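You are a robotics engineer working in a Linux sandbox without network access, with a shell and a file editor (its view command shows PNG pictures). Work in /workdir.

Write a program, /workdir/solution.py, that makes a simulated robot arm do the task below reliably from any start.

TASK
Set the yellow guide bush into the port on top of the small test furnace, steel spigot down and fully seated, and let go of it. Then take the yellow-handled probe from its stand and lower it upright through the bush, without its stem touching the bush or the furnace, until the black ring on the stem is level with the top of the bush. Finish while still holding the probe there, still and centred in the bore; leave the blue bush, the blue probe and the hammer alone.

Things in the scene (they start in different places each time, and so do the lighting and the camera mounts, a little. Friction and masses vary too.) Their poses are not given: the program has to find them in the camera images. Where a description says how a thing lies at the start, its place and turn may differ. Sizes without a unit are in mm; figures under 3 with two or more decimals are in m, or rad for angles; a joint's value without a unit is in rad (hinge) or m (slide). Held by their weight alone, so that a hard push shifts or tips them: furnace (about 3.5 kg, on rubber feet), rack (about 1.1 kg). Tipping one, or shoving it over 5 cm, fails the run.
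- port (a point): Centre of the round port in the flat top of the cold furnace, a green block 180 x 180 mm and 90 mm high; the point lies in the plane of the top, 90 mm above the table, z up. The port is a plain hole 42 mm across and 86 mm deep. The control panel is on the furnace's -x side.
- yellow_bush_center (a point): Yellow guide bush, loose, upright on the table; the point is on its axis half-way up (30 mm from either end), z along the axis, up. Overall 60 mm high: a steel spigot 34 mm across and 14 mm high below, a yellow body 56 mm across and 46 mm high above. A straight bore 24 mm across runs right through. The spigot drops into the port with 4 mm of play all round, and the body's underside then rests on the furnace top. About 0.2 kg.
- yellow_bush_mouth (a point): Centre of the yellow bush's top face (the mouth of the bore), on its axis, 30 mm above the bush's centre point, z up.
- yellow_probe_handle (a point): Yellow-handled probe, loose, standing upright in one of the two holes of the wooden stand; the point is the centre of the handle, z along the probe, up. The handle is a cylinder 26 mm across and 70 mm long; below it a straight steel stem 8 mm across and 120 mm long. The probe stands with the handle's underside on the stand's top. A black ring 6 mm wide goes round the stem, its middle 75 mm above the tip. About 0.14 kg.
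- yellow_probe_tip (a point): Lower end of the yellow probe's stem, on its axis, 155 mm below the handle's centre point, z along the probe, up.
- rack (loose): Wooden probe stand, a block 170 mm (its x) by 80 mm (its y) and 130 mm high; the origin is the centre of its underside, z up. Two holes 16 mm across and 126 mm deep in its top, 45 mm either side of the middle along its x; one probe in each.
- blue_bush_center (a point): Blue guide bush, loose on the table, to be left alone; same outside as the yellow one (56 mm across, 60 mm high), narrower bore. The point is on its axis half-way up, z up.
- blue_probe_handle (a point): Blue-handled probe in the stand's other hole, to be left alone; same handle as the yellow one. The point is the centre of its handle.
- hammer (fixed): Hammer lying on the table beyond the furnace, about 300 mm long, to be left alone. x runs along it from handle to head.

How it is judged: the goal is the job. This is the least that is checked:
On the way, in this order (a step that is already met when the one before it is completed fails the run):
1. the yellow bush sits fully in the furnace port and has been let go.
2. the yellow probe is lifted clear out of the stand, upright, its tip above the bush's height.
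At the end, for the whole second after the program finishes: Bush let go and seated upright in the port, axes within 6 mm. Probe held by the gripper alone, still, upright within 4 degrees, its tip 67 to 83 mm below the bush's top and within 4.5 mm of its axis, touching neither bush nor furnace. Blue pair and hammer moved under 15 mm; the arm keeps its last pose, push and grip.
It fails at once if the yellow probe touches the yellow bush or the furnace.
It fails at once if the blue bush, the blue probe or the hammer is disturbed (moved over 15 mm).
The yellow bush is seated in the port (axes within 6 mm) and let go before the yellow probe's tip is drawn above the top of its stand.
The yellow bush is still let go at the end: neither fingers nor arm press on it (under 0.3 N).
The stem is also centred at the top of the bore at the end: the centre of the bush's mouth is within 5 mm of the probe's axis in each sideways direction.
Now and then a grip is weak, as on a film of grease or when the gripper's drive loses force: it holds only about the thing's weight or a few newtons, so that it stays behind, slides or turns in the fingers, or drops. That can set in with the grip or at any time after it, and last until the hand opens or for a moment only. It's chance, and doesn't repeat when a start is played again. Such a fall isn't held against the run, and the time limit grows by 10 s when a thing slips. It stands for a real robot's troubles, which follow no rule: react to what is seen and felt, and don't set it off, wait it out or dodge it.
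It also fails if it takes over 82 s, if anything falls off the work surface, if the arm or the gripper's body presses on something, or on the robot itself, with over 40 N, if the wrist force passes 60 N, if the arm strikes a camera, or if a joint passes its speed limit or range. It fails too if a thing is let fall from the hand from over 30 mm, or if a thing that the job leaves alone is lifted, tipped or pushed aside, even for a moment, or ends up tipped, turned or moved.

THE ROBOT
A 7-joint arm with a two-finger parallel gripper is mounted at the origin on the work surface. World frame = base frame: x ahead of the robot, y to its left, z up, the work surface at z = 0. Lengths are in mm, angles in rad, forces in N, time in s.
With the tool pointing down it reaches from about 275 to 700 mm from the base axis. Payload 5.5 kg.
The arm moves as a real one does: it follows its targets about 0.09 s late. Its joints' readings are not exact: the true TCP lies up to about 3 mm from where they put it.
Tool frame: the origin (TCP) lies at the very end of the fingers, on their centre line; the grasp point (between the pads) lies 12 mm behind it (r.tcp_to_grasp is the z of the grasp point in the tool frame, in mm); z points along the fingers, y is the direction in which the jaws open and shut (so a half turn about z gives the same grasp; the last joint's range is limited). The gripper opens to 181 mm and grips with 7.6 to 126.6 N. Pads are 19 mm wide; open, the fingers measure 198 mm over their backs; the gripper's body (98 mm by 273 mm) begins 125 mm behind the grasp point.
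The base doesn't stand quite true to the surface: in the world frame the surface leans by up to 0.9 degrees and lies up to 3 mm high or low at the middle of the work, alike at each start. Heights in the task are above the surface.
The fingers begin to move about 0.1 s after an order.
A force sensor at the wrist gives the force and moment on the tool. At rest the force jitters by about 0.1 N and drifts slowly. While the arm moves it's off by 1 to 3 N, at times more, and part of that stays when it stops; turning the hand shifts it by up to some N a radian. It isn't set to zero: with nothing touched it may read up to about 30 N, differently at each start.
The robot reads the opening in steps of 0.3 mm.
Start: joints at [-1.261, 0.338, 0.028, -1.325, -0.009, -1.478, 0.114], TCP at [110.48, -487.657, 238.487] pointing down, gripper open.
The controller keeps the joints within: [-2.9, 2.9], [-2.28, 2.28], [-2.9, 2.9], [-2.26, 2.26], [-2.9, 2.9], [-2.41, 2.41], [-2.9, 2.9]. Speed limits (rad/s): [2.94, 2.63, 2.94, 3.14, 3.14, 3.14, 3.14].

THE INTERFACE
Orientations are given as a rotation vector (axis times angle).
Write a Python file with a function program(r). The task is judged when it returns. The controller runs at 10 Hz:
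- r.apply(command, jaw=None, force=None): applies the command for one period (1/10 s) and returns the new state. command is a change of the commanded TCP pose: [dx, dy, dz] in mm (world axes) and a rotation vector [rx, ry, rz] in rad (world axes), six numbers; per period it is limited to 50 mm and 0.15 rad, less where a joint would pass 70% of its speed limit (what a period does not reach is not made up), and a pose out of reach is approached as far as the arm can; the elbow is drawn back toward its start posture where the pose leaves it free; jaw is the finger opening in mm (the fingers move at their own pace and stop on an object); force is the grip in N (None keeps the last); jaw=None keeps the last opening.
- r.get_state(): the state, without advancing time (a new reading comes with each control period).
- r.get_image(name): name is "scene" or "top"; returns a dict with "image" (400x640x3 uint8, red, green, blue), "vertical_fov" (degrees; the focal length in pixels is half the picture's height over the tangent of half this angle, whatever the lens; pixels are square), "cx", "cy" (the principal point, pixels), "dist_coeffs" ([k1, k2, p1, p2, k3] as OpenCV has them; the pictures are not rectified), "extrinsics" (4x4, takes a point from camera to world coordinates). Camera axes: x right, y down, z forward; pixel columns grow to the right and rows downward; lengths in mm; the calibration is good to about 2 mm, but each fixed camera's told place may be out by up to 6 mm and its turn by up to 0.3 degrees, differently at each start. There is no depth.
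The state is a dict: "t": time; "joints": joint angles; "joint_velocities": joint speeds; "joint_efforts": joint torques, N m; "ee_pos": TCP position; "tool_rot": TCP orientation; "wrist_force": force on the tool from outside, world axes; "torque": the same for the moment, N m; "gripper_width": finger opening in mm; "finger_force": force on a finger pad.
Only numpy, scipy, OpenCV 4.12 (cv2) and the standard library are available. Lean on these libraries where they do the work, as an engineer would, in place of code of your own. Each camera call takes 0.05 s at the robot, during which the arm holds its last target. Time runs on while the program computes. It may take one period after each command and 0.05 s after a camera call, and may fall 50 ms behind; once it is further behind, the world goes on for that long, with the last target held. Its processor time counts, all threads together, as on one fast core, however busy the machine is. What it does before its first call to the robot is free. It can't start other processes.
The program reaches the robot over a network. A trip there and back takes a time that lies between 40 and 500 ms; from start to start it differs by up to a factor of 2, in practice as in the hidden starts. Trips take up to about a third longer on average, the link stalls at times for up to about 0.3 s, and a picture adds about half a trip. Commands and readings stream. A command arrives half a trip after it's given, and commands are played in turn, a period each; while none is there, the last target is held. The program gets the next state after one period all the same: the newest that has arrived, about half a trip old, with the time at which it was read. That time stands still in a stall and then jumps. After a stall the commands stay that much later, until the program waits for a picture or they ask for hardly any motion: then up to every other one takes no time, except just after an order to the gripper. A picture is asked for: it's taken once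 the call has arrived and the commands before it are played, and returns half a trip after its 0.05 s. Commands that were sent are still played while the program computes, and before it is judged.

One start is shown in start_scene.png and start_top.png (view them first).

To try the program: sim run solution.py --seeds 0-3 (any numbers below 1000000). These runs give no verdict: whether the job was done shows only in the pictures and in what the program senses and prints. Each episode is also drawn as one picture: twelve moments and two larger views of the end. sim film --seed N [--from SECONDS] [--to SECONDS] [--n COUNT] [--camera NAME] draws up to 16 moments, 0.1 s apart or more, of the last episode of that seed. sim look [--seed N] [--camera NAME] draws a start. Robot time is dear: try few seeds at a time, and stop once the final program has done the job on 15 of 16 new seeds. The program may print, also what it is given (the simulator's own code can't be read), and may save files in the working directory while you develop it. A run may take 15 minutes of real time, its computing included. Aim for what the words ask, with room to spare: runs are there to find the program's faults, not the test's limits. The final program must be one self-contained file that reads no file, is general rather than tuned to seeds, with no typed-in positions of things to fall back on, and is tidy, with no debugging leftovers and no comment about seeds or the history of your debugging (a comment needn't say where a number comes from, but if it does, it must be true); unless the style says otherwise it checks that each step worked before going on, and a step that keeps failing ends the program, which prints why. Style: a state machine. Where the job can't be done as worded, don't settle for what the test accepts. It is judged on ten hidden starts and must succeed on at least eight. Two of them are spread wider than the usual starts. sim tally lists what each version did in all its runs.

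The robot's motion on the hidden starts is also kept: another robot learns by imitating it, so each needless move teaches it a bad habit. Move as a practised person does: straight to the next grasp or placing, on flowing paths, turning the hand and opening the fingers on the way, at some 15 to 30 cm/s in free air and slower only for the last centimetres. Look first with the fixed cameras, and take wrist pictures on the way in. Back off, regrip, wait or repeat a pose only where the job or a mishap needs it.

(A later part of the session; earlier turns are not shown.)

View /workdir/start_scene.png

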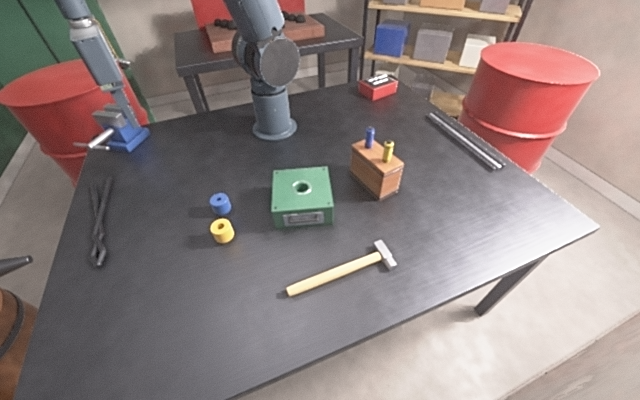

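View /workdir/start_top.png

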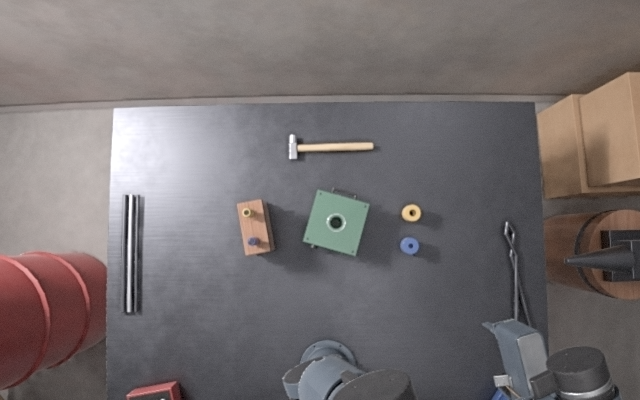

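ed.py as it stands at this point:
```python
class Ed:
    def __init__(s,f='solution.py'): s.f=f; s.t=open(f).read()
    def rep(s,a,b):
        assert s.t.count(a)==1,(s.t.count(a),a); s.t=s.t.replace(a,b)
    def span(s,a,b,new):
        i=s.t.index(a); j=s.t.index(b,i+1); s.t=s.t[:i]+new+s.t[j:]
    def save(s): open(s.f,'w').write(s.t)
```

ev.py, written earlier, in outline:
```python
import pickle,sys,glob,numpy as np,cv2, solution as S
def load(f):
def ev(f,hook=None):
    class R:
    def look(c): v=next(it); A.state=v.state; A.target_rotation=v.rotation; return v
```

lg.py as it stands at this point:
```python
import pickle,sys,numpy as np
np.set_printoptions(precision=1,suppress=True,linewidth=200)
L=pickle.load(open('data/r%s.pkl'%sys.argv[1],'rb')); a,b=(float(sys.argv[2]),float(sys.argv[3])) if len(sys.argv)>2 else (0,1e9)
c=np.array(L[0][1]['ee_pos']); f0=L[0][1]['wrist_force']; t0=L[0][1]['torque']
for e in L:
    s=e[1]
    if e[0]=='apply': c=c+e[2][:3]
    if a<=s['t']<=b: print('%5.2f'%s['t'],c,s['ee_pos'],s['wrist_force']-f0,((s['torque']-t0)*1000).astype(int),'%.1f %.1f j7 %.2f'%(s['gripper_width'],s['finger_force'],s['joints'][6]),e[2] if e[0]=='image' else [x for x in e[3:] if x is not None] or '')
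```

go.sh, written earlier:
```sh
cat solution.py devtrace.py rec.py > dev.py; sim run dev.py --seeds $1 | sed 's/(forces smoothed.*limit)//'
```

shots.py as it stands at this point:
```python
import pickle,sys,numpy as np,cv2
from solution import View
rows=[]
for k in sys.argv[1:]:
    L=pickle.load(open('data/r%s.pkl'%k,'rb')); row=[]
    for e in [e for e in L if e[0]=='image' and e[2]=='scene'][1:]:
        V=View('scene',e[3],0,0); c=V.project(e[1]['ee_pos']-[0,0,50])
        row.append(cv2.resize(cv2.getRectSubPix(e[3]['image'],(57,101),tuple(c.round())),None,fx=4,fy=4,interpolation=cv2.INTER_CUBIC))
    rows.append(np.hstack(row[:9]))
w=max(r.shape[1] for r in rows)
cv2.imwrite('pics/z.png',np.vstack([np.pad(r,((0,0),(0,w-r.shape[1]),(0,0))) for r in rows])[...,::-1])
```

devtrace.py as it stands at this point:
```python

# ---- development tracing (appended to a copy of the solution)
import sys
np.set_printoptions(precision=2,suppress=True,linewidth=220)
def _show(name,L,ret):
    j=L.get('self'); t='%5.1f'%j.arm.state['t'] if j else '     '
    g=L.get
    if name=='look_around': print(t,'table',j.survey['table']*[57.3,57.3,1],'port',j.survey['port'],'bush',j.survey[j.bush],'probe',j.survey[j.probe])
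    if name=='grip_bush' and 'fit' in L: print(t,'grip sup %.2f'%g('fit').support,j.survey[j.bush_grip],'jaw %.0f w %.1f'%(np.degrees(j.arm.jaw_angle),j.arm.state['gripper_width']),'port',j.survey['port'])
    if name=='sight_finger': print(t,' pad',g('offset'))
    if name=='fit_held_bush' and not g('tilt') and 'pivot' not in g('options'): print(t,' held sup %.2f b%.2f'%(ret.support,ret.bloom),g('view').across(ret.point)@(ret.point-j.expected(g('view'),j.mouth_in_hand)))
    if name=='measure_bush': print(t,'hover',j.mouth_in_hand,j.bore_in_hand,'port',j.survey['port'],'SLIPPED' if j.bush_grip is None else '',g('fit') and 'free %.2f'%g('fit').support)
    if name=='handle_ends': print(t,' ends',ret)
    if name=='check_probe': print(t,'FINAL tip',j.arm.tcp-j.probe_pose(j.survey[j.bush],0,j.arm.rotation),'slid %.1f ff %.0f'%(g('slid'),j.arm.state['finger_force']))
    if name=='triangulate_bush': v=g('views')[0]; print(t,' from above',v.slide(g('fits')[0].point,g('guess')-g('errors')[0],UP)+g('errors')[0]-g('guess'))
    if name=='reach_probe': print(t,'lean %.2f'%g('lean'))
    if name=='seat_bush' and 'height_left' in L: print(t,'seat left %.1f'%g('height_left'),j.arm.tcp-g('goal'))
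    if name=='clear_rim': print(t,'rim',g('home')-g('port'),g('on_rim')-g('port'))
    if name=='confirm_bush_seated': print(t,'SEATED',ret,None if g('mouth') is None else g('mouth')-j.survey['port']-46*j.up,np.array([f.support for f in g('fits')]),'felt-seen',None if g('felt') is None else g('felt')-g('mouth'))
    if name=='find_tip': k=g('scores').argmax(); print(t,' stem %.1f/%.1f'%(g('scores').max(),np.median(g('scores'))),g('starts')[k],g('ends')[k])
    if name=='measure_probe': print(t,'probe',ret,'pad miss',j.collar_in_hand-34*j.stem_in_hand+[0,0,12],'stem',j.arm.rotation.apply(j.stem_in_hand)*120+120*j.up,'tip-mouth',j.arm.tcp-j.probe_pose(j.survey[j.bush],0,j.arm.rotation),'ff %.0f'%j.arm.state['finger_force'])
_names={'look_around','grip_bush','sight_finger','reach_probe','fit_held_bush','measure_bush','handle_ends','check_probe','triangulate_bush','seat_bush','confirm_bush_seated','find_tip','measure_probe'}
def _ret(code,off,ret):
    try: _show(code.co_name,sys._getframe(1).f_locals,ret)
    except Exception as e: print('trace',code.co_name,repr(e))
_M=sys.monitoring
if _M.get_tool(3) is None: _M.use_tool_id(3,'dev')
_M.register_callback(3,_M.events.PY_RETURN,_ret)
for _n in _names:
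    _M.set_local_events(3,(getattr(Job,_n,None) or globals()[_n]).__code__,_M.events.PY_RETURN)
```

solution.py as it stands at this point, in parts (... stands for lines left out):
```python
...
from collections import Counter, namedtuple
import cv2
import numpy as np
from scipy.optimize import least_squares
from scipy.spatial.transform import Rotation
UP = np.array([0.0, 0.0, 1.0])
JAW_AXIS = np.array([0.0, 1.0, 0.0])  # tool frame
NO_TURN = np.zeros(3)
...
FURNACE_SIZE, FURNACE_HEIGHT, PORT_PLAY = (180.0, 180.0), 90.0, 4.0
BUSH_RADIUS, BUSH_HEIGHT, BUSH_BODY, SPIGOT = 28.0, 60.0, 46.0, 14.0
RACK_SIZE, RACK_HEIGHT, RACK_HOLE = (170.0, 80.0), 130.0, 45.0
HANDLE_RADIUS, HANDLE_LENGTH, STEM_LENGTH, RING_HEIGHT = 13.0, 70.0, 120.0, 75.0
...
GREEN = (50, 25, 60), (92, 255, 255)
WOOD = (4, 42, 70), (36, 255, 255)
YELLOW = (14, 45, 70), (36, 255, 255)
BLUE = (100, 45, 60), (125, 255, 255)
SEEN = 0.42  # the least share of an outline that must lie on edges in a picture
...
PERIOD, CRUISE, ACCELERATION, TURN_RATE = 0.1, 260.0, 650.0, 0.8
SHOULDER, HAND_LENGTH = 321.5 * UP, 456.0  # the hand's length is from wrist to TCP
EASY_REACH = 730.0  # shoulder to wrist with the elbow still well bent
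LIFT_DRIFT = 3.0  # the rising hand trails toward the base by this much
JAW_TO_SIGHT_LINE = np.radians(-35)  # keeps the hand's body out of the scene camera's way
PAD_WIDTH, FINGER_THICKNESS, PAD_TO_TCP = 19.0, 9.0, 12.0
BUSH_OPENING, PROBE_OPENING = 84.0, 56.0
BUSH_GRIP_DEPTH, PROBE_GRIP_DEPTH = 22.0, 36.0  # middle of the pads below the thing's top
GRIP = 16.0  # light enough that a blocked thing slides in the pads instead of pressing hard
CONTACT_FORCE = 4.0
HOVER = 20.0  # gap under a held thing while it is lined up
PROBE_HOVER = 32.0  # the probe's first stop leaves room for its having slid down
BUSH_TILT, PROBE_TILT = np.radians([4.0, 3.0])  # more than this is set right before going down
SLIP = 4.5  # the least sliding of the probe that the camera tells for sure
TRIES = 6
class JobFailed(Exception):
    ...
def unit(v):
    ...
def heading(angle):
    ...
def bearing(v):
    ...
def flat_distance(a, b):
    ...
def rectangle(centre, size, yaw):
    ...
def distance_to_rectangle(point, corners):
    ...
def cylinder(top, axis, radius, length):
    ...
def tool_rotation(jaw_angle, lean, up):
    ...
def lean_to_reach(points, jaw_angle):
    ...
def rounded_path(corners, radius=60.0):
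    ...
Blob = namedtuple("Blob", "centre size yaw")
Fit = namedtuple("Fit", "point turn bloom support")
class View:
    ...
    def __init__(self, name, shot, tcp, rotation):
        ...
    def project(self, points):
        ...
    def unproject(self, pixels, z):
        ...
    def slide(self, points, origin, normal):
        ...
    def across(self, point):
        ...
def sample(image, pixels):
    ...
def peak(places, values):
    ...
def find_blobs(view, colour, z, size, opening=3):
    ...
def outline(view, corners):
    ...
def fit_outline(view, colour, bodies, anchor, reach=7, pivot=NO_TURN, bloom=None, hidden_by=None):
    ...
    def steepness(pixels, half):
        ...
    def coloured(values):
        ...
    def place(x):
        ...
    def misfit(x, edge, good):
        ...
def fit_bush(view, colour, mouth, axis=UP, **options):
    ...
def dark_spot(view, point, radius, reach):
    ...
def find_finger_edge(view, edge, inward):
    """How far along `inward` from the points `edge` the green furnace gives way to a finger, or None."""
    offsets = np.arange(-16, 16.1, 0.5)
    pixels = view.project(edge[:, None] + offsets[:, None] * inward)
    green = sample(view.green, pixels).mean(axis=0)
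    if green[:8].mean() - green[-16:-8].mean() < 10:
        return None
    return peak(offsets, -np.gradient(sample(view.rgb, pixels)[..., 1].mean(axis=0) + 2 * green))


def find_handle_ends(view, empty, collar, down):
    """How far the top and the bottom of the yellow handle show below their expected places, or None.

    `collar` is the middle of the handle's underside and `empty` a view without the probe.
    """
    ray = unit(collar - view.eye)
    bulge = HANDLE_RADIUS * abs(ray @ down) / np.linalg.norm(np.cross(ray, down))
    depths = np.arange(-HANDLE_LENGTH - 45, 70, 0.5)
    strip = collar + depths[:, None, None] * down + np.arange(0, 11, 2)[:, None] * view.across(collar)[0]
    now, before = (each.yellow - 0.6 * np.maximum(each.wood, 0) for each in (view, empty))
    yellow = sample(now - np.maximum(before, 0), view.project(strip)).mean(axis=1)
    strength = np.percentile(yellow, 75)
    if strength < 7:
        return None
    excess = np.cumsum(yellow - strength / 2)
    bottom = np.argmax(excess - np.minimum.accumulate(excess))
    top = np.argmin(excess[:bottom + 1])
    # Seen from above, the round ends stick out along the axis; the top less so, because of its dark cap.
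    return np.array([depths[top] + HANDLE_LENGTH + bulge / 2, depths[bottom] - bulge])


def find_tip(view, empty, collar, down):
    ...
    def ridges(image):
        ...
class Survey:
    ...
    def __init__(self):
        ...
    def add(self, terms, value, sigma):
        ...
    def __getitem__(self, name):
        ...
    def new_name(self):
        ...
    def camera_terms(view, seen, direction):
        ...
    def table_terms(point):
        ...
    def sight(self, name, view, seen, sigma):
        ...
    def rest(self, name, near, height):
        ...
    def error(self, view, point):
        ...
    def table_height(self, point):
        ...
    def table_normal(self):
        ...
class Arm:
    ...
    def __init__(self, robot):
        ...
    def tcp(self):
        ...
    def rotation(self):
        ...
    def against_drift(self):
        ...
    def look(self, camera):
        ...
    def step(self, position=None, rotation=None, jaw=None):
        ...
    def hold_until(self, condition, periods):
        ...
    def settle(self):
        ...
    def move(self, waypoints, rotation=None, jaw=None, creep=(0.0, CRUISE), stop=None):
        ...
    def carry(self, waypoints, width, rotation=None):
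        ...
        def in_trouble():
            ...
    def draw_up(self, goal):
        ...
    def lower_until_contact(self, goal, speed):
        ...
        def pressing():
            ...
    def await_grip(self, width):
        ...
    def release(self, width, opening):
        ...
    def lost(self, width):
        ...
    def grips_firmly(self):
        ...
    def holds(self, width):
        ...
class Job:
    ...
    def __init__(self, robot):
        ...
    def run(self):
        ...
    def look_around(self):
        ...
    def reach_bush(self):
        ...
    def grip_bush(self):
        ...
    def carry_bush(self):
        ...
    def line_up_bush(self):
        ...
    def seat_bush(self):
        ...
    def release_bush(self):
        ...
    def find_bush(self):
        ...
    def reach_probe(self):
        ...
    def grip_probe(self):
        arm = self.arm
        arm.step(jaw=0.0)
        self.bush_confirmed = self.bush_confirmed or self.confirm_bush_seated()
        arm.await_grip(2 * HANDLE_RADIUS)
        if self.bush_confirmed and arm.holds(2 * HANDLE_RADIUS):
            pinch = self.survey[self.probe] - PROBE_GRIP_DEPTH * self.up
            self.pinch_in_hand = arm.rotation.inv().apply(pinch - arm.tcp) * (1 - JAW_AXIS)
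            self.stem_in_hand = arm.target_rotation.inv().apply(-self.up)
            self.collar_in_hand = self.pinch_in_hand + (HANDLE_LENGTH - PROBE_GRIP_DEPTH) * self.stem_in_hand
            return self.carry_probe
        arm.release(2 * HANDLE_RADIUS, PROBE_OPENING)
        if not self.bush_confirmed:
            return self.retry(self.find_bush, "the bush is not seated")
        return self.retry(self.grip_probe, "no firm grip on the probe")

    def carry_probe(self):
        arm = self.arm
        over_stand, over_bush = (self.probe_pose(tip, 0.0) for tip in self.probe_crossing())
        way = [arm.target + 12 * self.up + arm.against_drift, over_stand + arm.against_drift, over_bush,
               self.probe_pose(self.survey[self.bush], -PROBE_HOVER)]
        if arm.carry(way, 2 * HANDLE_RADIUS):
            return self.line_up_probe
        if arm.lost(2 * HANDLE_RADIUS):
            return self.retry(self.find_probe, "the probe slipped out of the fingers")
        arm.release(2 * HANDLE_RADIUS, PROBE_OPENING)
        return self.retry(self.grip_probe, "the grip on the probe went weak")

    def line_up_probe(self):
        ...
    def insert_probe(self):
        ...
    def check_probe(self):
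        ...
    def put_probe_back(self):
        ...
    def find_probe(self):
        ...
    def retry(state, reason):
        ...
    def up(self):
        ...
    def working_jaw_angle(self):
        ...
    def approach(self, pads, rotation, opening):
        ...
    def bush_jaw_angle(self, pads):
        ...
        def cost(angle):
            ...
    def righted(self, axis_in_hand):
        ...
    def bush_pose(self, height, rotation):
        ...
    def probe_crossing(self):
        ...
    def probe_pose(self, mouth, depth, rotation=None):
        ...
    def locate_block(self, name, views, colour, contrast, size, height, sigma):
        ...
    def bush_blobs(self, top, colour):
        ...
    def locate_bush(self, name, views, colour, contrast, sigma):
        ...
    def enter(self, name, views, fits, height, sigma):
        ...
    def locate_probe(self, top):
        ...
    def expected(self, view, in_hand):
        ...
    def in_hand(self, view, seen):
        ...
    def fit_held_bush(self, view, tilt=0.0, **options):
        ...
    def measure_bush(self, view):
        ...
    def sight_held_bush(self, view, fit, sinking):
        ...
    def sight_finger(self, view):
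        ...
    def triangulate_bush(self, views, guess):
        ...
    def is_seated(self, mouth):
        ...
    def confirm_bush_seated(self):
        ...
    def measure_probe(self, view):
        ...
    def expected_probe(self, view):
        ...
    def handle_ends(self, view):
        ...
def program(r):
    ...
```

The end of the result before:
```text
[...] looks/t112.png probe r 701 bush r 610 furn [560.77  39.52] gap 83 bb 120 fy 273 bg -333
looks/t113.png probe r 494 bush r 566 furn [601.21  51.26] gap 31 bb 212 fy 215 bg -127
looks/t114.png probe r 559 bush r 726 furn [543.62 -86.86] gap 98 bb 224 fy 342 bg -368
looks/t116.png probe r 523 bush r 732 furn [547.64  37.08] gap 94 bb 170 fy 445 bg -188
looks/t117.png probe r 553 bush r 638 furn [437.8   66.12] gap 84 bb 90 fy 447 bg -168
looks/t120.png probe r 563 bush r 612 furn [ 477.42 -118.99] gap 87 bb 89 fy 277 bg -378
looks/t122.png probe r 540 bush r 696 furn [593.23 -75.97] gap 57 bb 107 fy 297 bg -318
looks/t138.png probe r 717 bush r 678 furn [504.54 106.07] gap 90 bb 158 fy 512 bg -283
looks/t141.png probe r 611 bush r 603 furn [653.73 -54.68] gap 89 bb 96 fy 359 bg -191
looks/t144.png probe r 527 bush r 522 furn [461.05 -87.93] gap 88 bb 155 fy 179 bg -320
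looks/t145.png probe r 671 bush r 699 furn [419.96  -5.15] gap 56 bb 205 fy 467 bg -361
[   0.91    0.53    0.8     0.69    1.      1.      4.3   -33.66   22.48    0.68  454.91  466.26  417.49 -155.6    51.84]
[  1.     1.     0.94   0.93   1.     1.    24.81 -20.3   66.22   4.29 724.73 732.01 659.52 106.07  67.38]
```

```bash
cd /workdir; rm -f data/r*.pkl; sed -i "s/print(t,'FINAL tip'/'slid' in L and print(t,'FINAL tip'/" devtrace.py; for s in 113 116 109 141 144 102; do sh go.sh $s | grep -vE "table|drawn|printed|1 run"; done; python3 shots.py $(ls data | grep '^r' | tr -dc '0-9\n'); python3 -c "
import cv2,numpy as np; i=cv2.imread('pics/z.png'); h=len(i)//2; cv2.imwrite('pics/z.png',np.hstack([i[:h],i[h:]]))"
```

View /workdir/pics/z.png

```text
seed 113: ran (18.71 s, 0.12 s of it while the program computed)
  peaks : {'wrist_N': 11.77, 'joint_speed': 0.24}
      4.2  held sup 0.90 b0.21 [0.81 0.1 ]
    trace grip_bush AttributeError("'Arm' object has no attribute 'jaw_angle'")
      6.7  held sup 0.92 b0.15 [ 0.57 -1.28]
      6.7  pad -0.2718737424850112
      6.7 hover [  3.3   -0.02 -33.12] [-0.  0. -1.] port [612.91  78.28  92.74]  None
      8.3 seat left 0.3 [-0.2  -0.39  0.37]
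     11.4 lean -0.18
     11.8  from above [-0.31 -1.28 -0.  ]
     11.8 SEATED True [ 0.33 -1.79  0.13] [0.74 0.71] felt-seen [ 0.08  1.   -1.21]
     15.0  ends [ 2.24 -2.99]
           stem 6.3/1.4 [1.2] [-0.8]
     15.0 probe True pad miss [-0.41 -0.    0.48] stem [-0.65 -0.41 -0.  ] tip-mouth [-0.43 -1.55 32.48] ff 16
     17.4  ends [1.44 1.62]
    done: bush seated 1.7 mm off the port's axis, probe's tip 75 mm deep and 0.5 mm off the bush's axis
     17.4 FINAL tip [ -0.14   0.17 -75.  ] slid -1.0 ff 16
    log 457924
seed 116: ran (18.69 s, 0.11 s of it while the program computed)
  peaks : {'wrist_N': 5.1, 'joint_speed': 0.24}
      4.0  held sup 0.91 b0.08 [4.67 1.25]
    trace grip_bush AttributeError("'Arm' object has no attribute 'jaw_angle'")
      7.8  held sup 0.86 b0.31 [-0.98 -2.34]
      7.8  pad 14.311384878402276
      7.8 hover [-15.86   0.08 -32.72] [ 0.04  0.   -1.  ] port [527.78  30.25  90.32]  None
      9.2 seat left 0.0 [-0.21 -0.33  0.27]
     11.9 lean 0.00
     12.4  from above [ 0.17  0.04 -0.  ]
     12.4 SEATED True [ 0.64 -0.57 -0.57] [0.82 0.74] felt-seen [-0.19  0.28 -0.93]
    no firm grip on the probe; next: grip_probe
    no firm grip on the probe; next: grip_probe
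    no firm grip on the probe; next: grip_probe
    no firm grip on the probe; next: grip_probe
    no firm grip on the probe; next: grip_probe
    no firm grip on the probe; next: grip_probe
    stopped: no success after 6 tries at grip_probe
    log 485458
seed 109: ran (18.04 s, 0.11 s of it while the program computed)
  peaks : {'wrist_N': 28.5, 'joint_speed': 0.27}
      3.4  held sup 0.90 b0.45 [ 0.97 -0.08]
    trace grip_bush AttributeError("'Arm' object has no attribute 'jaw_angle'")
      6.5  held sup 0.89 b0.17 [ 1.18 -1.52]
      6.5  pad -2.3187603564903974
      6.5 hover [  5.37  -0.03 -33.22] [ 0. -0. -1.] port [609.19 -34.19  91.28]  None
      8.1 seat left 1.5 [ 0.2  -0.45  1.54]
     11.1 lean -0.30
     11.7  from above [-1.46 -1.64 -0.  ]
     11.7 SEATED True [-0.99 -2.   -0.95] [0.72 0.76] felt-seen [1.51 1.45 0.87]
     14.3  ends [ 4.19 -1.89]
           stem 8.1/1.9 [1.6] [1.6]
     14.3 probe True pad miss [-0.21  0.    0.9 ] stem [1.35 0.99 0.02] tip-mouth [ 1.46  1.12 31.76] ff 16
     16.7  ends [ 4.02 -3.04]
    done: bush seated 2.5 mm off the port's axis, probe's tip 75 mm deep and 0.4 mm off the bush's axis
     16.7 FINAL tip [ -0.41   0.14 -75.13] slid 0.4 ff 16
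    log 461788
seed 141: ran (18.42 s, 0.12 s of it while the program computed)
  peaks : {'wrist_N': 16.39, 'joint_speed': 0.22}
      3.7  held sup 0.88 b0.09 [-1.86 -0.41]
    trace grip_bush AttributeError("'Arm' object has no attribute 'jaw_angle'")
      6.7  held sup 0.96 b-0.10 [ 0.14 -0.49]
      6.7  pad -1.4557194929398227
      6.7 hover [  3.25   0.01 -33.86] [ 0.  0. -1.] port [666.86 -25.1   89.17]  None
      8.2 seat left 0.9 [-0.08 -0.37  0.8 ]
     11.2 lean -0.22
     11.7  from above [-1.22 -1.18 -0.  ]
     11.7 SEATED True [-0.82 -1.31 -0.62] [0.75 0.82] felt-seen [0.87 0.73 0.05]
     14.6  ends [ 3.87 -3.75]
           stem 5.4/1.3 [2.4] [-1.2]
     14.6 probe True pad miss [0.38 0.   0.78] stem [-0.58 -0.74 -0.  ] tip-mouth [-0.54 -2.83 33.1 ] ff 16
     17.1  ends [ 4.38 -7.26]
    done: bush seated 1.9 mm off the port's axis, probe's tip 75 mm deep and 0.4 mm off the bush's axis
     17.1 FINAL tip [ -0.13   0.5  -74.69] slid 0.5 ff 16
    log 473055
seed 144: ran (18.2 s, 0.13 s of it while the program computed)
  peaks : {'wrist_N': 32.52, 'joint_speed': 0.24}
      3.8  held sup 0.91 b0.36 [1.11 0.54]
    trace grip_bush AttributeError("'Arm' object has no attribute 'jaw_angle'")
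      6.1  held sup 0.90 b0.13 [ 1.48 -0.22]
      6.1  pad 0.5171429050227567
      6.1 hover [  2.46  -0.06 -35.26] [ 0. -0. -1.] port [483.28 -92.3   89.9 ]  None
      7.7 seat left 1.0 [-0.02 -0.4   1.02]
     10.8 lean 0.00
     11.3  from above [-0.85  0.73 -0.  ]
     11.3 SEATED True [-1.37  0.19 -1.21] [0.85 0.81] felt-seen [ 1.   -0.16  0.06]
     14.3  ends [ 2.64 -1.77]
           stem 7.4/1.3 [2.8] [2.4]
     14.3 probe True pad miss [-0.11  0.    0.46] stem [1.46 1.72 0.03] tip-mouth [ 1.66  1.62 31.66] ff 16
     16.9  ends [3.22 0.56]
    done: bush seated 0.9 mm off the port's axis, probe's tip 75 mm deep and 1.0 mm off the bush's axis
     16.9 FINAL tip [ -0.46  -0.66 -74.88] slid 0.8 ff 16
    log 483981
seed 102: ran (18.43 s, 0.12 s of it while the program computed)
  peaks : {'wrist_N': 14.9, 'joint_speed': 0.24}
      3.7  held sup 0.96 b0.15 [1.15 0.39]
    trace grip_bush AttributeError("'Arm' object has no attribute 'jaw_angle'")
      6.3  held sup 0.92 b0.16 [-1.68 -1.46]
      6.3  pad -1.3839109632222866
      6.3 hover [  1.09   0.05 -31.46] [ 0.  0. -1.] port [549.72 -69.58  89.24]  None
      7.9 seat left 0.3 [-0.21 -0.33  0.28]
     11.0 lean 0.00
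     11.5  from above [-1.52  0.11 -0.  ]
     11.5 SEATED True [-2.13  0.14 -1.  ] [0.79 0.8 ] felt-seen [ 1.28 -0.17 -0.82]
     14.6  ends [ 1.51 -0.52]
           stem 4.7/1.0 [3.2] [-0.]
     14.6 probe True pad miss [1.2  0.   0.16] stem [0.26 0.02 0.  ] tip-mouth [ 0.31 -0.74 32.7 ] ff 16
     17.1  ends [2.69 0.12]
    done: bush seated 1.5 mm off the port's axis, probe's tip 75 mm deep and 0.4 mm off the bush's axis
     17.1 FINAL tip [ -0.16   0.52 -74.89] slid 1.4 ff 16
    log 456397
```

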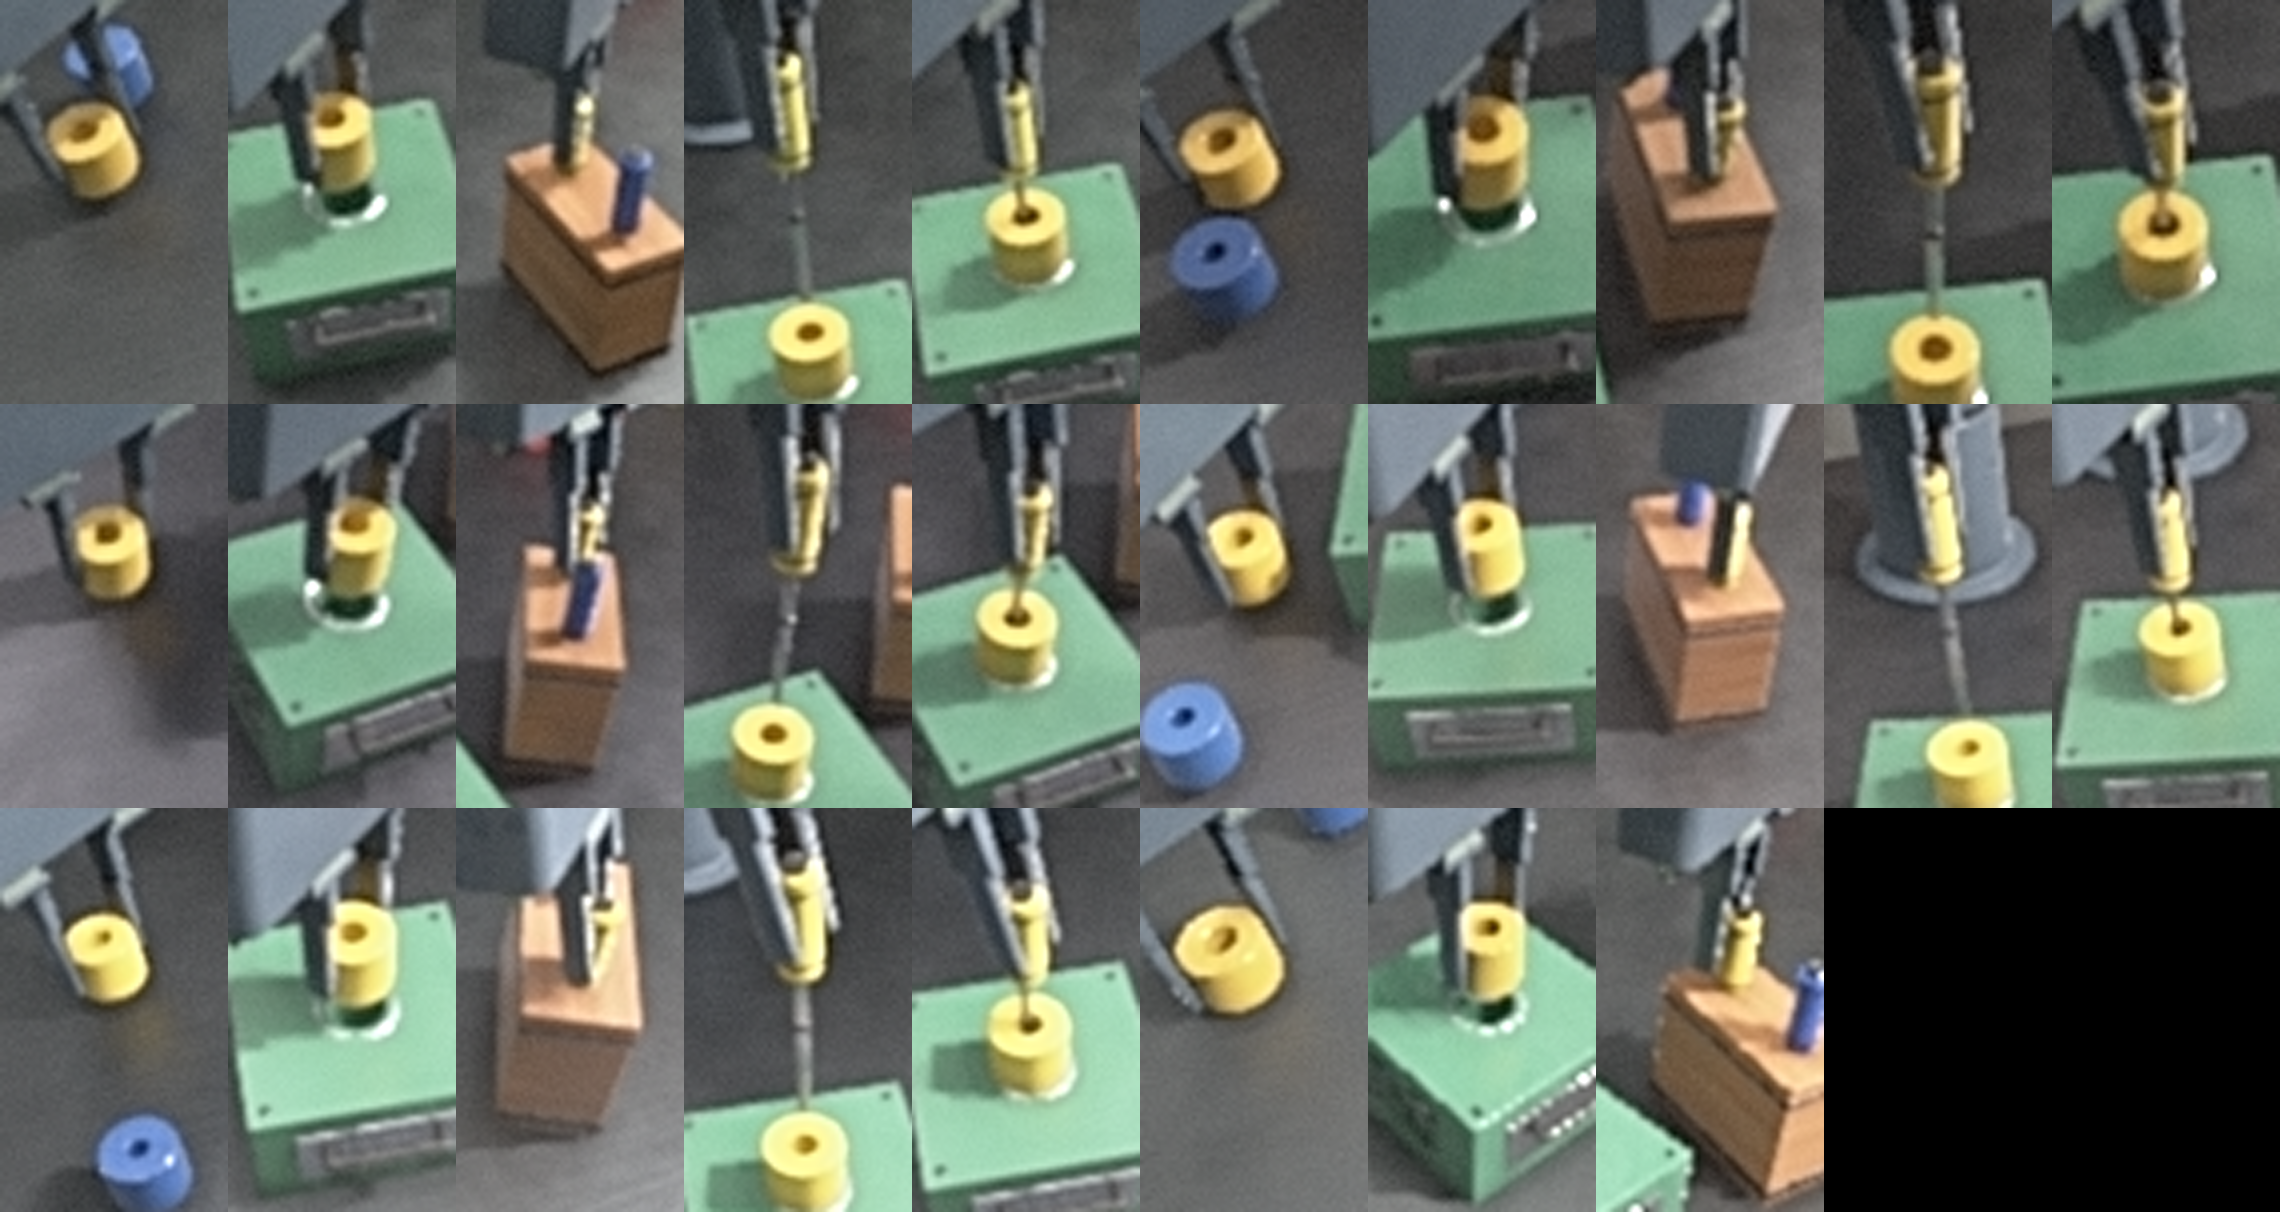

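```bash
cd /workdir; mkdir -p data/v5; cp data/r*.pkl data/v5; cp solution.py v5.py; python3 - <<'E'
from ed import Ed
e=Ed()
e.span("    offsets = np.arange(-16, 16.1, 0.5)","def find_handle_ends",'''    offsets = np.arange(-18, 18.1, 0.5)
    pixels = view.project(edge[:, None] + offsets[:, None] * inward)
    green = sample(view.green, pixels).mean(axis=0)
    backdrop = green[:8].mean()
    rough = offsets[np.argmax(green < backdrop / 2)]
    if backdrop < 10 or abs(rough) > 10:
        return None
    # Colour is blurred; the step in brightness close by gives the exact place.
    near = np.abs(offsets - rough) <= 3
    return peak(offsets[near], np.abs(np.gradient(sample(view.rgb[..., 1], pixels).mean(axis=0)))[near])


''')
e.rep('''        arm.release(2 * HANDLE_RADIUS, PROBE_OPENING)
        if not self.bush_confirmed:
            return self.retry(self.find_bush, "the bush is not seated")
''','''        missed = arm.lost(2 * HANDLE_RADIUS)
        arm.release(2 * HANDLE_RADIUS, PROBE_OPENING)
        if not self.bush_confirmed:
            return self.retry(self.find_bush, "the bush is not seated")
        if missed:
            raise JobFailed("the fingers found no probe at its place in the stand")
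''')
e.save()
E
sed -i "s/'jaw %.0f w %.1f'%(np.degrees(j.arm.jaw_angle),j.arm.state\['gripper_width'\]),//" devtrace.py
cat > t11.py <<'E'
from ev import *
import v5
f0=S.find_finger_edge
def f(*a): r=f0(*a); print('%.1f %.1f'%(v5.find_finger_edge(*a),r if r is not None else np.nan),end=' | '); return r
S.find_finger_edge=f
import ev as E
E.print=lambda *a:None
all_(sorted(glob.glob('data/v[45]/*.pkl')))
L,V=load('data/v5/r485458.pkl'); E.load=lambda f:(L,V+V[-1:]*2)
print('\n116:')
try: ev('')
except Exception: pass
E
python3 t11.py; echo; sh go.sh 116 | grep -vE "table|drawn|printed|1 run"
```

```text
-2.8 -2.8 | 1.3 0.8 | -3.3 -3.2 | -5.4 -5.9 | -1.0 -1.1 | -0.5 -0.6 | 1.3 1.3 | -2.6 -2.6 | -1.7 -1.8 | 0.2 0.2 | 0.7 0.8 | -0.4 -0.4 | -1.4 -1.4 | -0.3 -0.2 | -2.4 -2.3 | -1.5 -1.5 | 0.5 0.5 | 
116:
13.9 -2.5 | 
seed 116: ran (19.84 s, 0.12 s of it while the program computed)
  peaks : {'wrist_N': 12.09, 'joint_speed': 0.24}
      4.1  held sup 0.93 b0.10 [4.73 1.22]
      4.1 grip sup 0.93 [  1.14  -0.02 -34.74] port [541.26  38.88  89.64]
      7.8  held sup 0.86 b0.30 [-0.96 -2.29]
      7.8  pad -2.6440350354256417
      7.8 hover [  2.86  -0.   -31.31] [ 0.04  0.   -1.  ] port [542.95  40.73  88.84]  None
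      9.3 seat left 0.3 [-0.16 -0.34  0.32]
     12.0 lean 0.00
     12.5  from above [-0.66 -0.23  0.  ]
     12.5 SEATED True [-0.5  -0.56 -0.95] [0.91 0.72] felt-seen [ 0.58  0.33 -0.61]
    the grip on the probe went weak; next: grip_probe
     16.0  ends [ 5.15 -0.81]
           stem 6.1/1.4 [0.4] [-2.8]
     16.0 probe True pad miss [-0.02 -0.    1.86] stem [-2.51 -1.45  0.03] tip-mouth [-3.41 -2.43 30.36] ff 16
     18.5  ends [ 0.73 -2.47]
    done: bush seated 1.1 mm off the port's axis, probe's tip 74 mm deep and 0.3 mm off the bush's axis
     18.5 FINAL tip [ -0.04   0.2  -74.37] slid -3.3 ff 16
    log 485458
```

```bash
cd /workdir; python3 lg.py 485458 12.2 14 | awk '{print $1,$(NF-5),$(NF-4),$(NF-3),$(NF-2)}' | tr '\n' ';'; echo; python3 - <<'E'
import re,ast
t=open('solution.py').read()
names={n.name for n in ast.walk(ast.parse(t)) if isinstance(n,ast.FunctionDef)}|set(re.findall(r'\b[A-Z_]{3,}\b',t))
print('used once:',[n for n in names if len(re.findall(r'\b'+n+r'\b',t))<2])
E
awk 'length>120' solution.py; sed -n '/def grips_firmly/,/^class Job/p' solution.py; md5sum solution.py; sim run solution.py --seeds 1000-1007 | sed 's/(forces smoothed.*limit)//' | grep -v printed
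```

```text
12.28 -20] 44.1 0.0 j7;12.28 -111 -20] 44.1 0.0;12.49 -38] 25.5 16.0 j7;12.49 -94 -38] 25.5 16.0;12.58 -51 -26] 25.8 11.7;12.68 -64 -34] 25.8 10.0;12.78 -42 -51] 25.5 10.0;12.88 25.5 10.0 j7 0.07;12.97 -139 -40] 25.5 10.0;13.09 -113 -35] 40.6 0.0;13.18 53.5 0.0 j7 0.07;13.28 -100 -34] 55.8 0.0;13.38 -90 -49] 42.5 0.0;13.49 -54 -7] 25.5 16.0;13.58 -43 -13] 25.5 16.0;13.69 -46 -50] 25.5 16.0;13.78 -91 -21] 25.5 16.0;13.88 -115 -19] 25.5 16.0;13.98 -133 -26] 25.5 16.0;
used once: ['HSV', '__getitem__', 'INTER_CUBIC', 'BORDER_REPLICATE', 'program', 'MORPH_ELLIPSE']
    def grips_firmly(self):
        return self.state["finger_force"] > 0.88 * GRIP

    def holds(self, width):
        return abs(self.state["gripper_width"] - width) < 4 and self.grips_firmly()


# ---------------------------------------------------------------- the job

class Job:
b6e8f8c24d75ece4e4fd98748af62ce5  solution.py
seed 1000: ran (17.99 s, 0.13 s of it while the program computed)
  peaks : {'wrist_N': 16.13, 'joint_speed': 0.26}
    done: bush seated 1.8 mm off the port's axis, probe's tip 75 mm deep and 0.4 mm off the bush's axis
seed 1001: ran (20.15 s, 0.13 s of it while the program computed)
  peaks : {'wrist_N': 18.5, 'joint_speed': 0.31}
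    done: bush seated 3.6 mm off the port's axis, probe's tip 75 mm deep and 1.0 mm off the bush's axis
seed 1002: ran (18.96 s, 0.13 s of it while the program computed)
  peaks : {'wrist_N': 27.95, 'joint_speed': 0.3}
    done: bush seated 1.4 mm off the port's axis, probe's tip 75 mm deep and 0.9 mm off the bush's axis
seed 1003: ran (18.04 s, 0.12 s of it while the program computed)
  peaks : {'wrist_N': 3.76, 'joint_speed': 0.24}
    done: bush seated 1.7 mm off the port's axis, probe's tip 75 mm deep and 0.4 mm off the bush's axis
seed 1004: ran (17.85 s, 0.13 s of it while the program computed)
  peaks : {'wrist_N': 15.87, 'joint_speed': 0.24}
    done: bush seated 2.3 mm off the port's axis, probe's tip 75 mm deep and 1.6 mm off the bush's axis
seed 1005: ran (18.05 s, 0.13 s of it while the program computed)
  peaks : {'wrist_N': 15.79, 'joint_speed': 0.23}
    done: bush seated 2.4 mm off the port's axis, probe's tip 75 mm deep and 0.5 mm off the bush's axis
seed 1006: ran (17.04 s, 0.12 s of it while the program computed)
  peaks : {'wrist_N': 32.39, 'joint_speed': 0.28}
    done: bush seated 0.9 mm off the port's axis, probe's tip 75 mm deep and 1.2 mm off the bush's axis
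seed 1007: ran (18.33 s, 0.12 s of it while the program computed)
  peaks : {'wrist_N': 3.46, 'joint_speed': 0.22}
    done: bush seated 2.3 mm off the port's axis, probe's tip 75 mm deep and 0.5 mm off the bush's axis
seed 1000 drawn, picture: /workdir/pics/film_59_1000.png
seed 1001 drawn, picture: /workdir/pics/film_59_1001.png
seed 1002 drawn, picture: /workdir/pics/film_59_1002.png
seed 1003 drawn, picture: /workdir/pics/film_59_1003.png
seed 1004 drawn, picture: /workdir/pics/film_59_1004.png
seed 1005 drawn, picture: /workdir/pics/film_59_1005.png
seed 1006 drawn, picture: /workdir/pics/film_59_1006.png
seed 1007 drawn, picture: /workdir/pics/film_59_1007.png
8 run
```

```bash
cd /workdir; sim run solution.py --seeds 1008-1015 | sed 's/(forces smoothed.*limit)//' | grep -vE "printed|drawn"; python3 - <<'E'
import cv2,glob,numpy as np
T=[]
for s in range(1000,1016):
    im=cv2.imread(sorted(glob.glob('pics/film_*_%d.png'%s))[-1])[675:,600:]
    m=cv2.inRange(cv2.cvtColor(im,cv2.COLOR_BGR2HSV),(50,25,110),(92,255,255)); m[:130]=0; m[:,:170]=0; m[:,430:]=0; m[320:]=0
    n,l,st,c=cv2.connectedComponentsWithStats(m); x,y=c[1+st[1:,4].argmax()].astype(int)
    t=cv2.resize(im[y-62:y+18,x-40:x+40],None,fx=5,fy=5,interpolation=2); cv2.putText(t,str(s),(4,18),0,.6,(255,255,255)); T.append(t)
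cv2.imwrite('pics/z.png',np.vstack([np.hstack(T[i:i+4]) for i in range(0,16,4)]))
E
```

View /workdir/pics/z.png

View /workdir/pics/film_59_1001.png

```text
seed 1008: ran (18.42 s, 0.26 s of it while the program computed)
  peaks : {'wrist_N': 4.27, 'joint_speed': 0.23}
    done: bush seated 2.2 mm off the port's axis, probe's tip 75 mm deep and 0.5 mm off the bush's axis
seed 1009: ran (20.19 s, 0.15 s of it while the program computed)
  peaks : {'wrist_N': 18.68, 'joint_speed': 0.24}
    the probe slid in the fingers; next: check_probe
    done: bush seated 1.4 mm off the port's axis, probe's tip 75 mm deep and 0.8 mm off the bush's axis
seed 1010: ran (18.47 s, 0.13 s of it while the program computed)
  peaks : {'wrist_N': 32.82, 'joint_speed': 0.25}
    done: bush seated 2.6 mm off the port's axis, probe's tip 75 mm deep and 0.6 mm off the bush's axis
seed 1011: ran (17.73 s, 0.13 s of it while the program computed)
  peaks : {'wrist_N': 10.45, 'joint_speed': 0.23}
    done: bush seated 2.0 mm off the port's axis, probe's tip 75 mm deep and 0.5 mm off the bush's axis
seed 1012: ran (18.47 s, 0.23 s of it while the program computed)
  peaks : {'wrist_N': 3.81, 'joint_speed': 0.28}
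    done: bush seated 1.1 mm off the port's axis, probe's tip 75 mm deep and 1.2 mm off the bush's axis
seed 1013: ran (19.99 s, 0.2 s of it while the program computed)
  peaks : {'wrist_N': 7.68, 'joint_speed': 0.36}
    done: bush seated 0.9 mm off the port's axis, probe's tip 75 mm deep and 0.5 mm off the bush's axis
seed 1014: ran (19.41 s, 0.13 s of it while the program computed)
  peaks : {'wrist_N': 23.46, 'joint_speed': 0.23}
    done: bush seated 1.3 mm off the port's axis, probe's tip 75 mm deep and 0.5 mm off the bush's axis
seed 1015: ran (19.43 s, 0.23 s of it while the program computed)
  peaks : {'wrist_N': 16.49, 'joint_speed': 0.24}
    done: bush seated 1.4 mm off the port's axis, probe's tip 75 mm deep and 0.3 mm off the bush's axis
8 run
```

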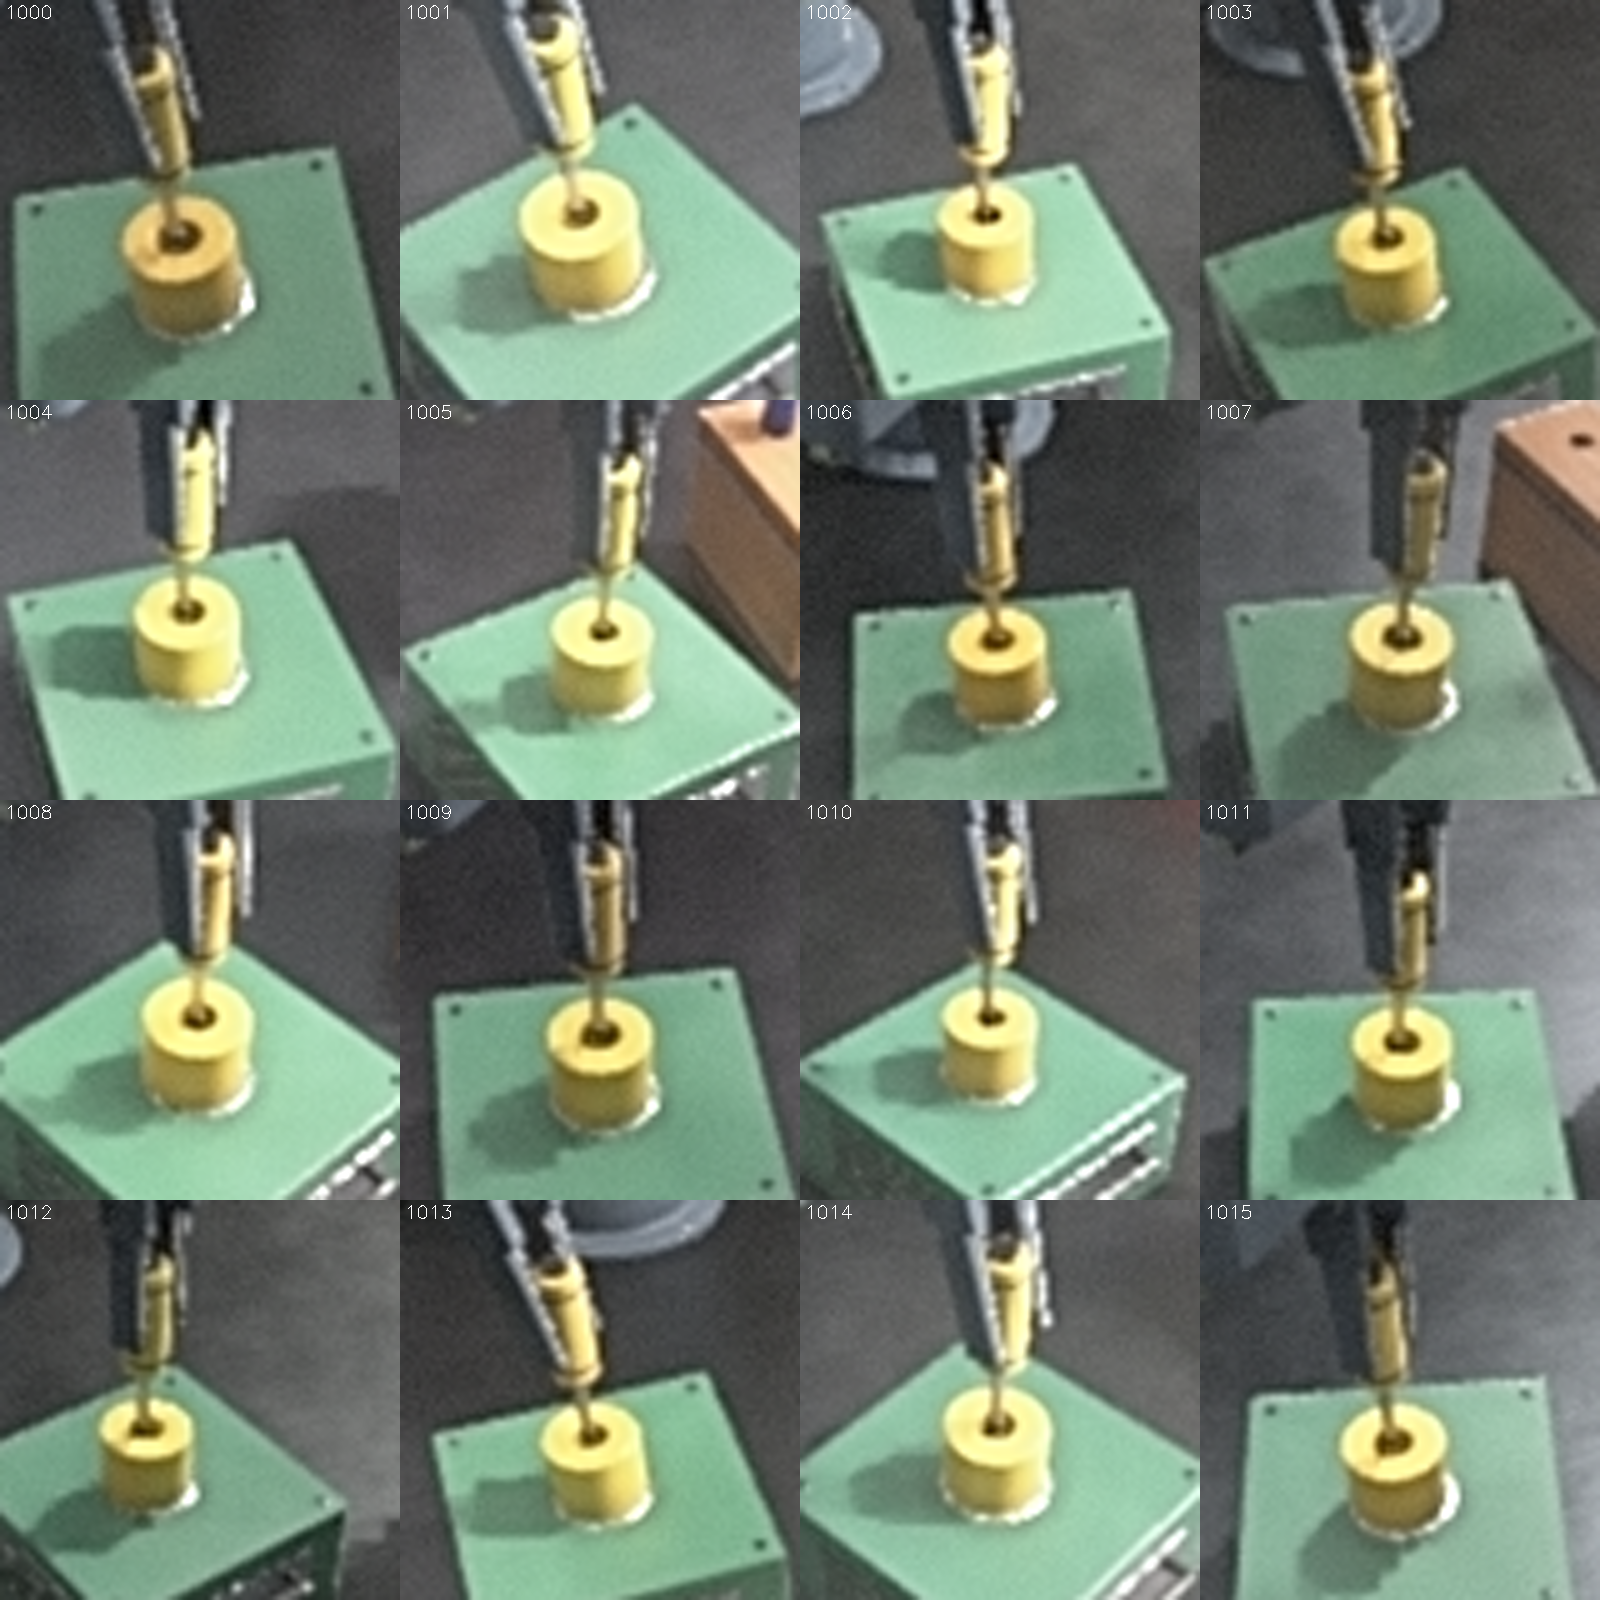

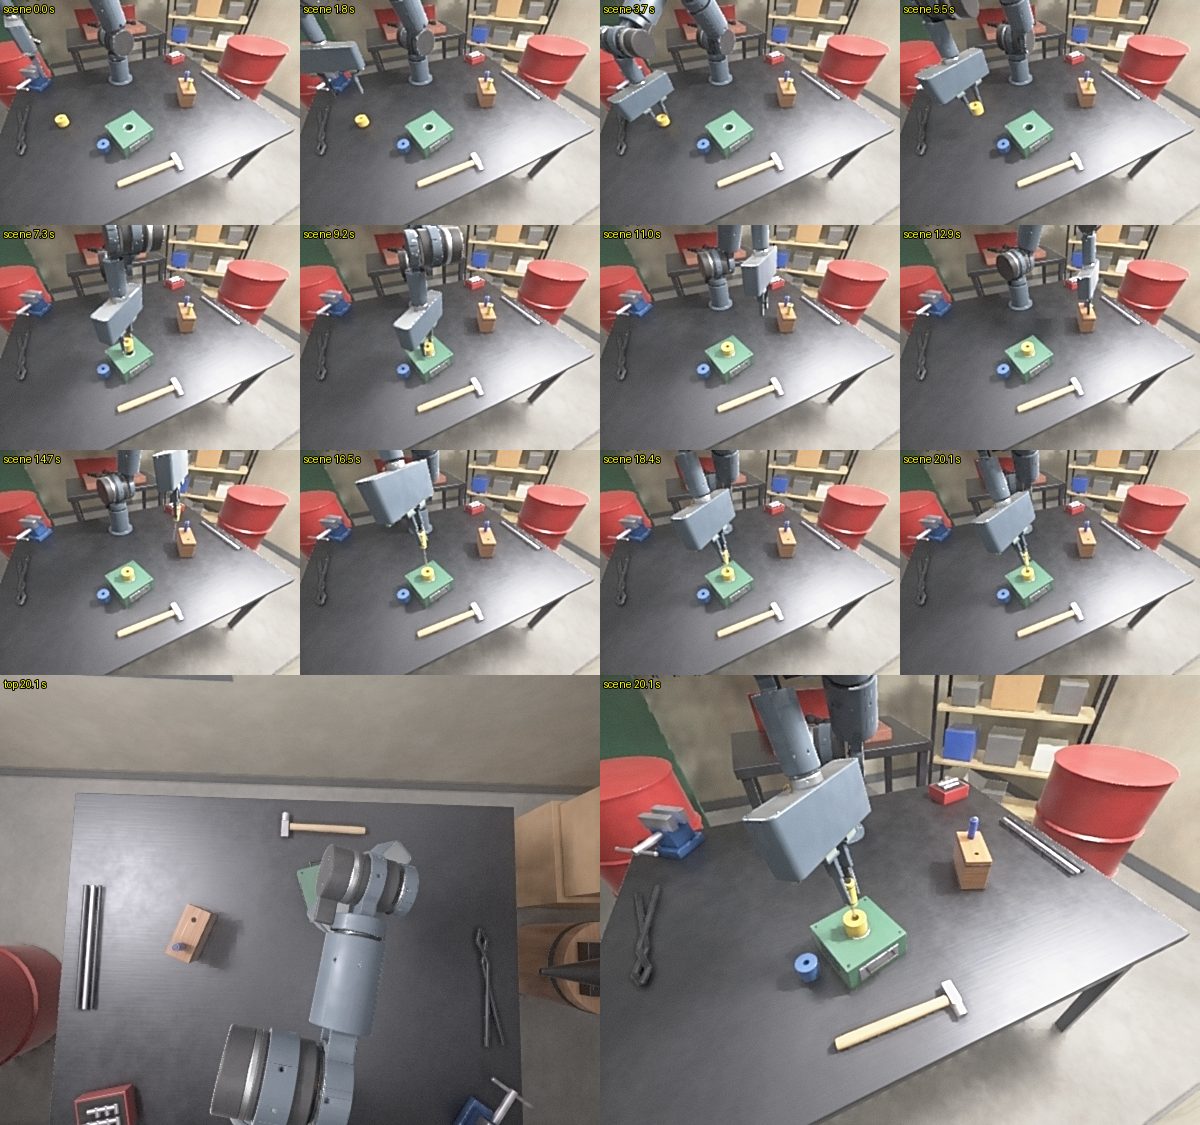

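```bash
cd /workdir; md5sum solution.py; grep -nE "seed|open\(|pickle|^import|^from" solution.py; mkdir -p scratch; for f in *.py *.sh o.txt data looks; do [ "$f" != solution.py ] && [ -e "$f" ] && mv "$f" scratch/; done; rm -rf __pycache__; ls; sim tally | cut -c1-220
```

```text
b6e8f8c24d75ece4e4fd98748af62ce5  solution.py
10:from collections import Counter, namedtuple
12:import cv2
13:import numpy as np
14:from scipy.optimize import least_squares
15:from scipy.spatial.transform import Rotation
pics
scratch
solution.py
start_scene.png
start_top.png
versions 1-5: 22 runs
version 6, dev.py: 4 runs, on seeds 0-3; peak wrist force 0 N, highest fall 0 mm, largest shift of a thing to be left alone 0 mm
version 7, dev.py: 4 runs, on seeds 0-3; peak wrist force 34 N, highest fall 0 mm, largest shift of a thing to be left alone 2 mm
version 8, dev.py: 8 runs, on seeds 4-11; peak wrist force 33 N, highest fall 0 mm, largest shift of a thing to be left alone 3 mm
version 9, inj20.py: 1 runs, on seeds 20; peak wrist force 30 N, highest fall 0 mm, largest shift of a thing to be left alone 0 mm
version 10, inj21.py: 1 runs, on seeds 21; peak wrist force 28 N, highest fall 0 mm, largest shift of a thing to be left alone 0 mm
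version 11, inj22.py: 1 runs, on seeds 22; peak wrist force 25 N, highest fall 0 mm, largest shift of a thing to be left alone 1 mm
version 12, inj21.py: 1 runs, on seeds 21; peak wrist force 26 N, highest fall 0 mm, largest shift of a thing to be left alone 1 mm
version 13, inj23.py: 1 runs, on seeds 23; peak wrist force 36 N, highest fall 0 mm, largest shift of a thing to be left alone 1 mm
version 14, inj24.py: 1 runs, on seeds 24; peak wrist force 36 N, highest fall 0 mm, largest shift of a thing to be left alone 0 mm
version 15, dev.py: 6 runs, on seeds 102,109,113,116,141,144; peak wrist force 32 N, highest fall 0 mm, largest shift of a thing to be left alone 1 mm
version 16, dev.py: 1 runs, on seeds 116; peak wrist force 12 N, highest fall 0 mm, largest shift of a thing to be left alone 0 mm
version 17, solution.py as it stands: 16 runs, on seeds 1000-1015; peak wrist force 33 N, highest fall 0 mm, largest shift of a thing to be left alone 2 mm
```

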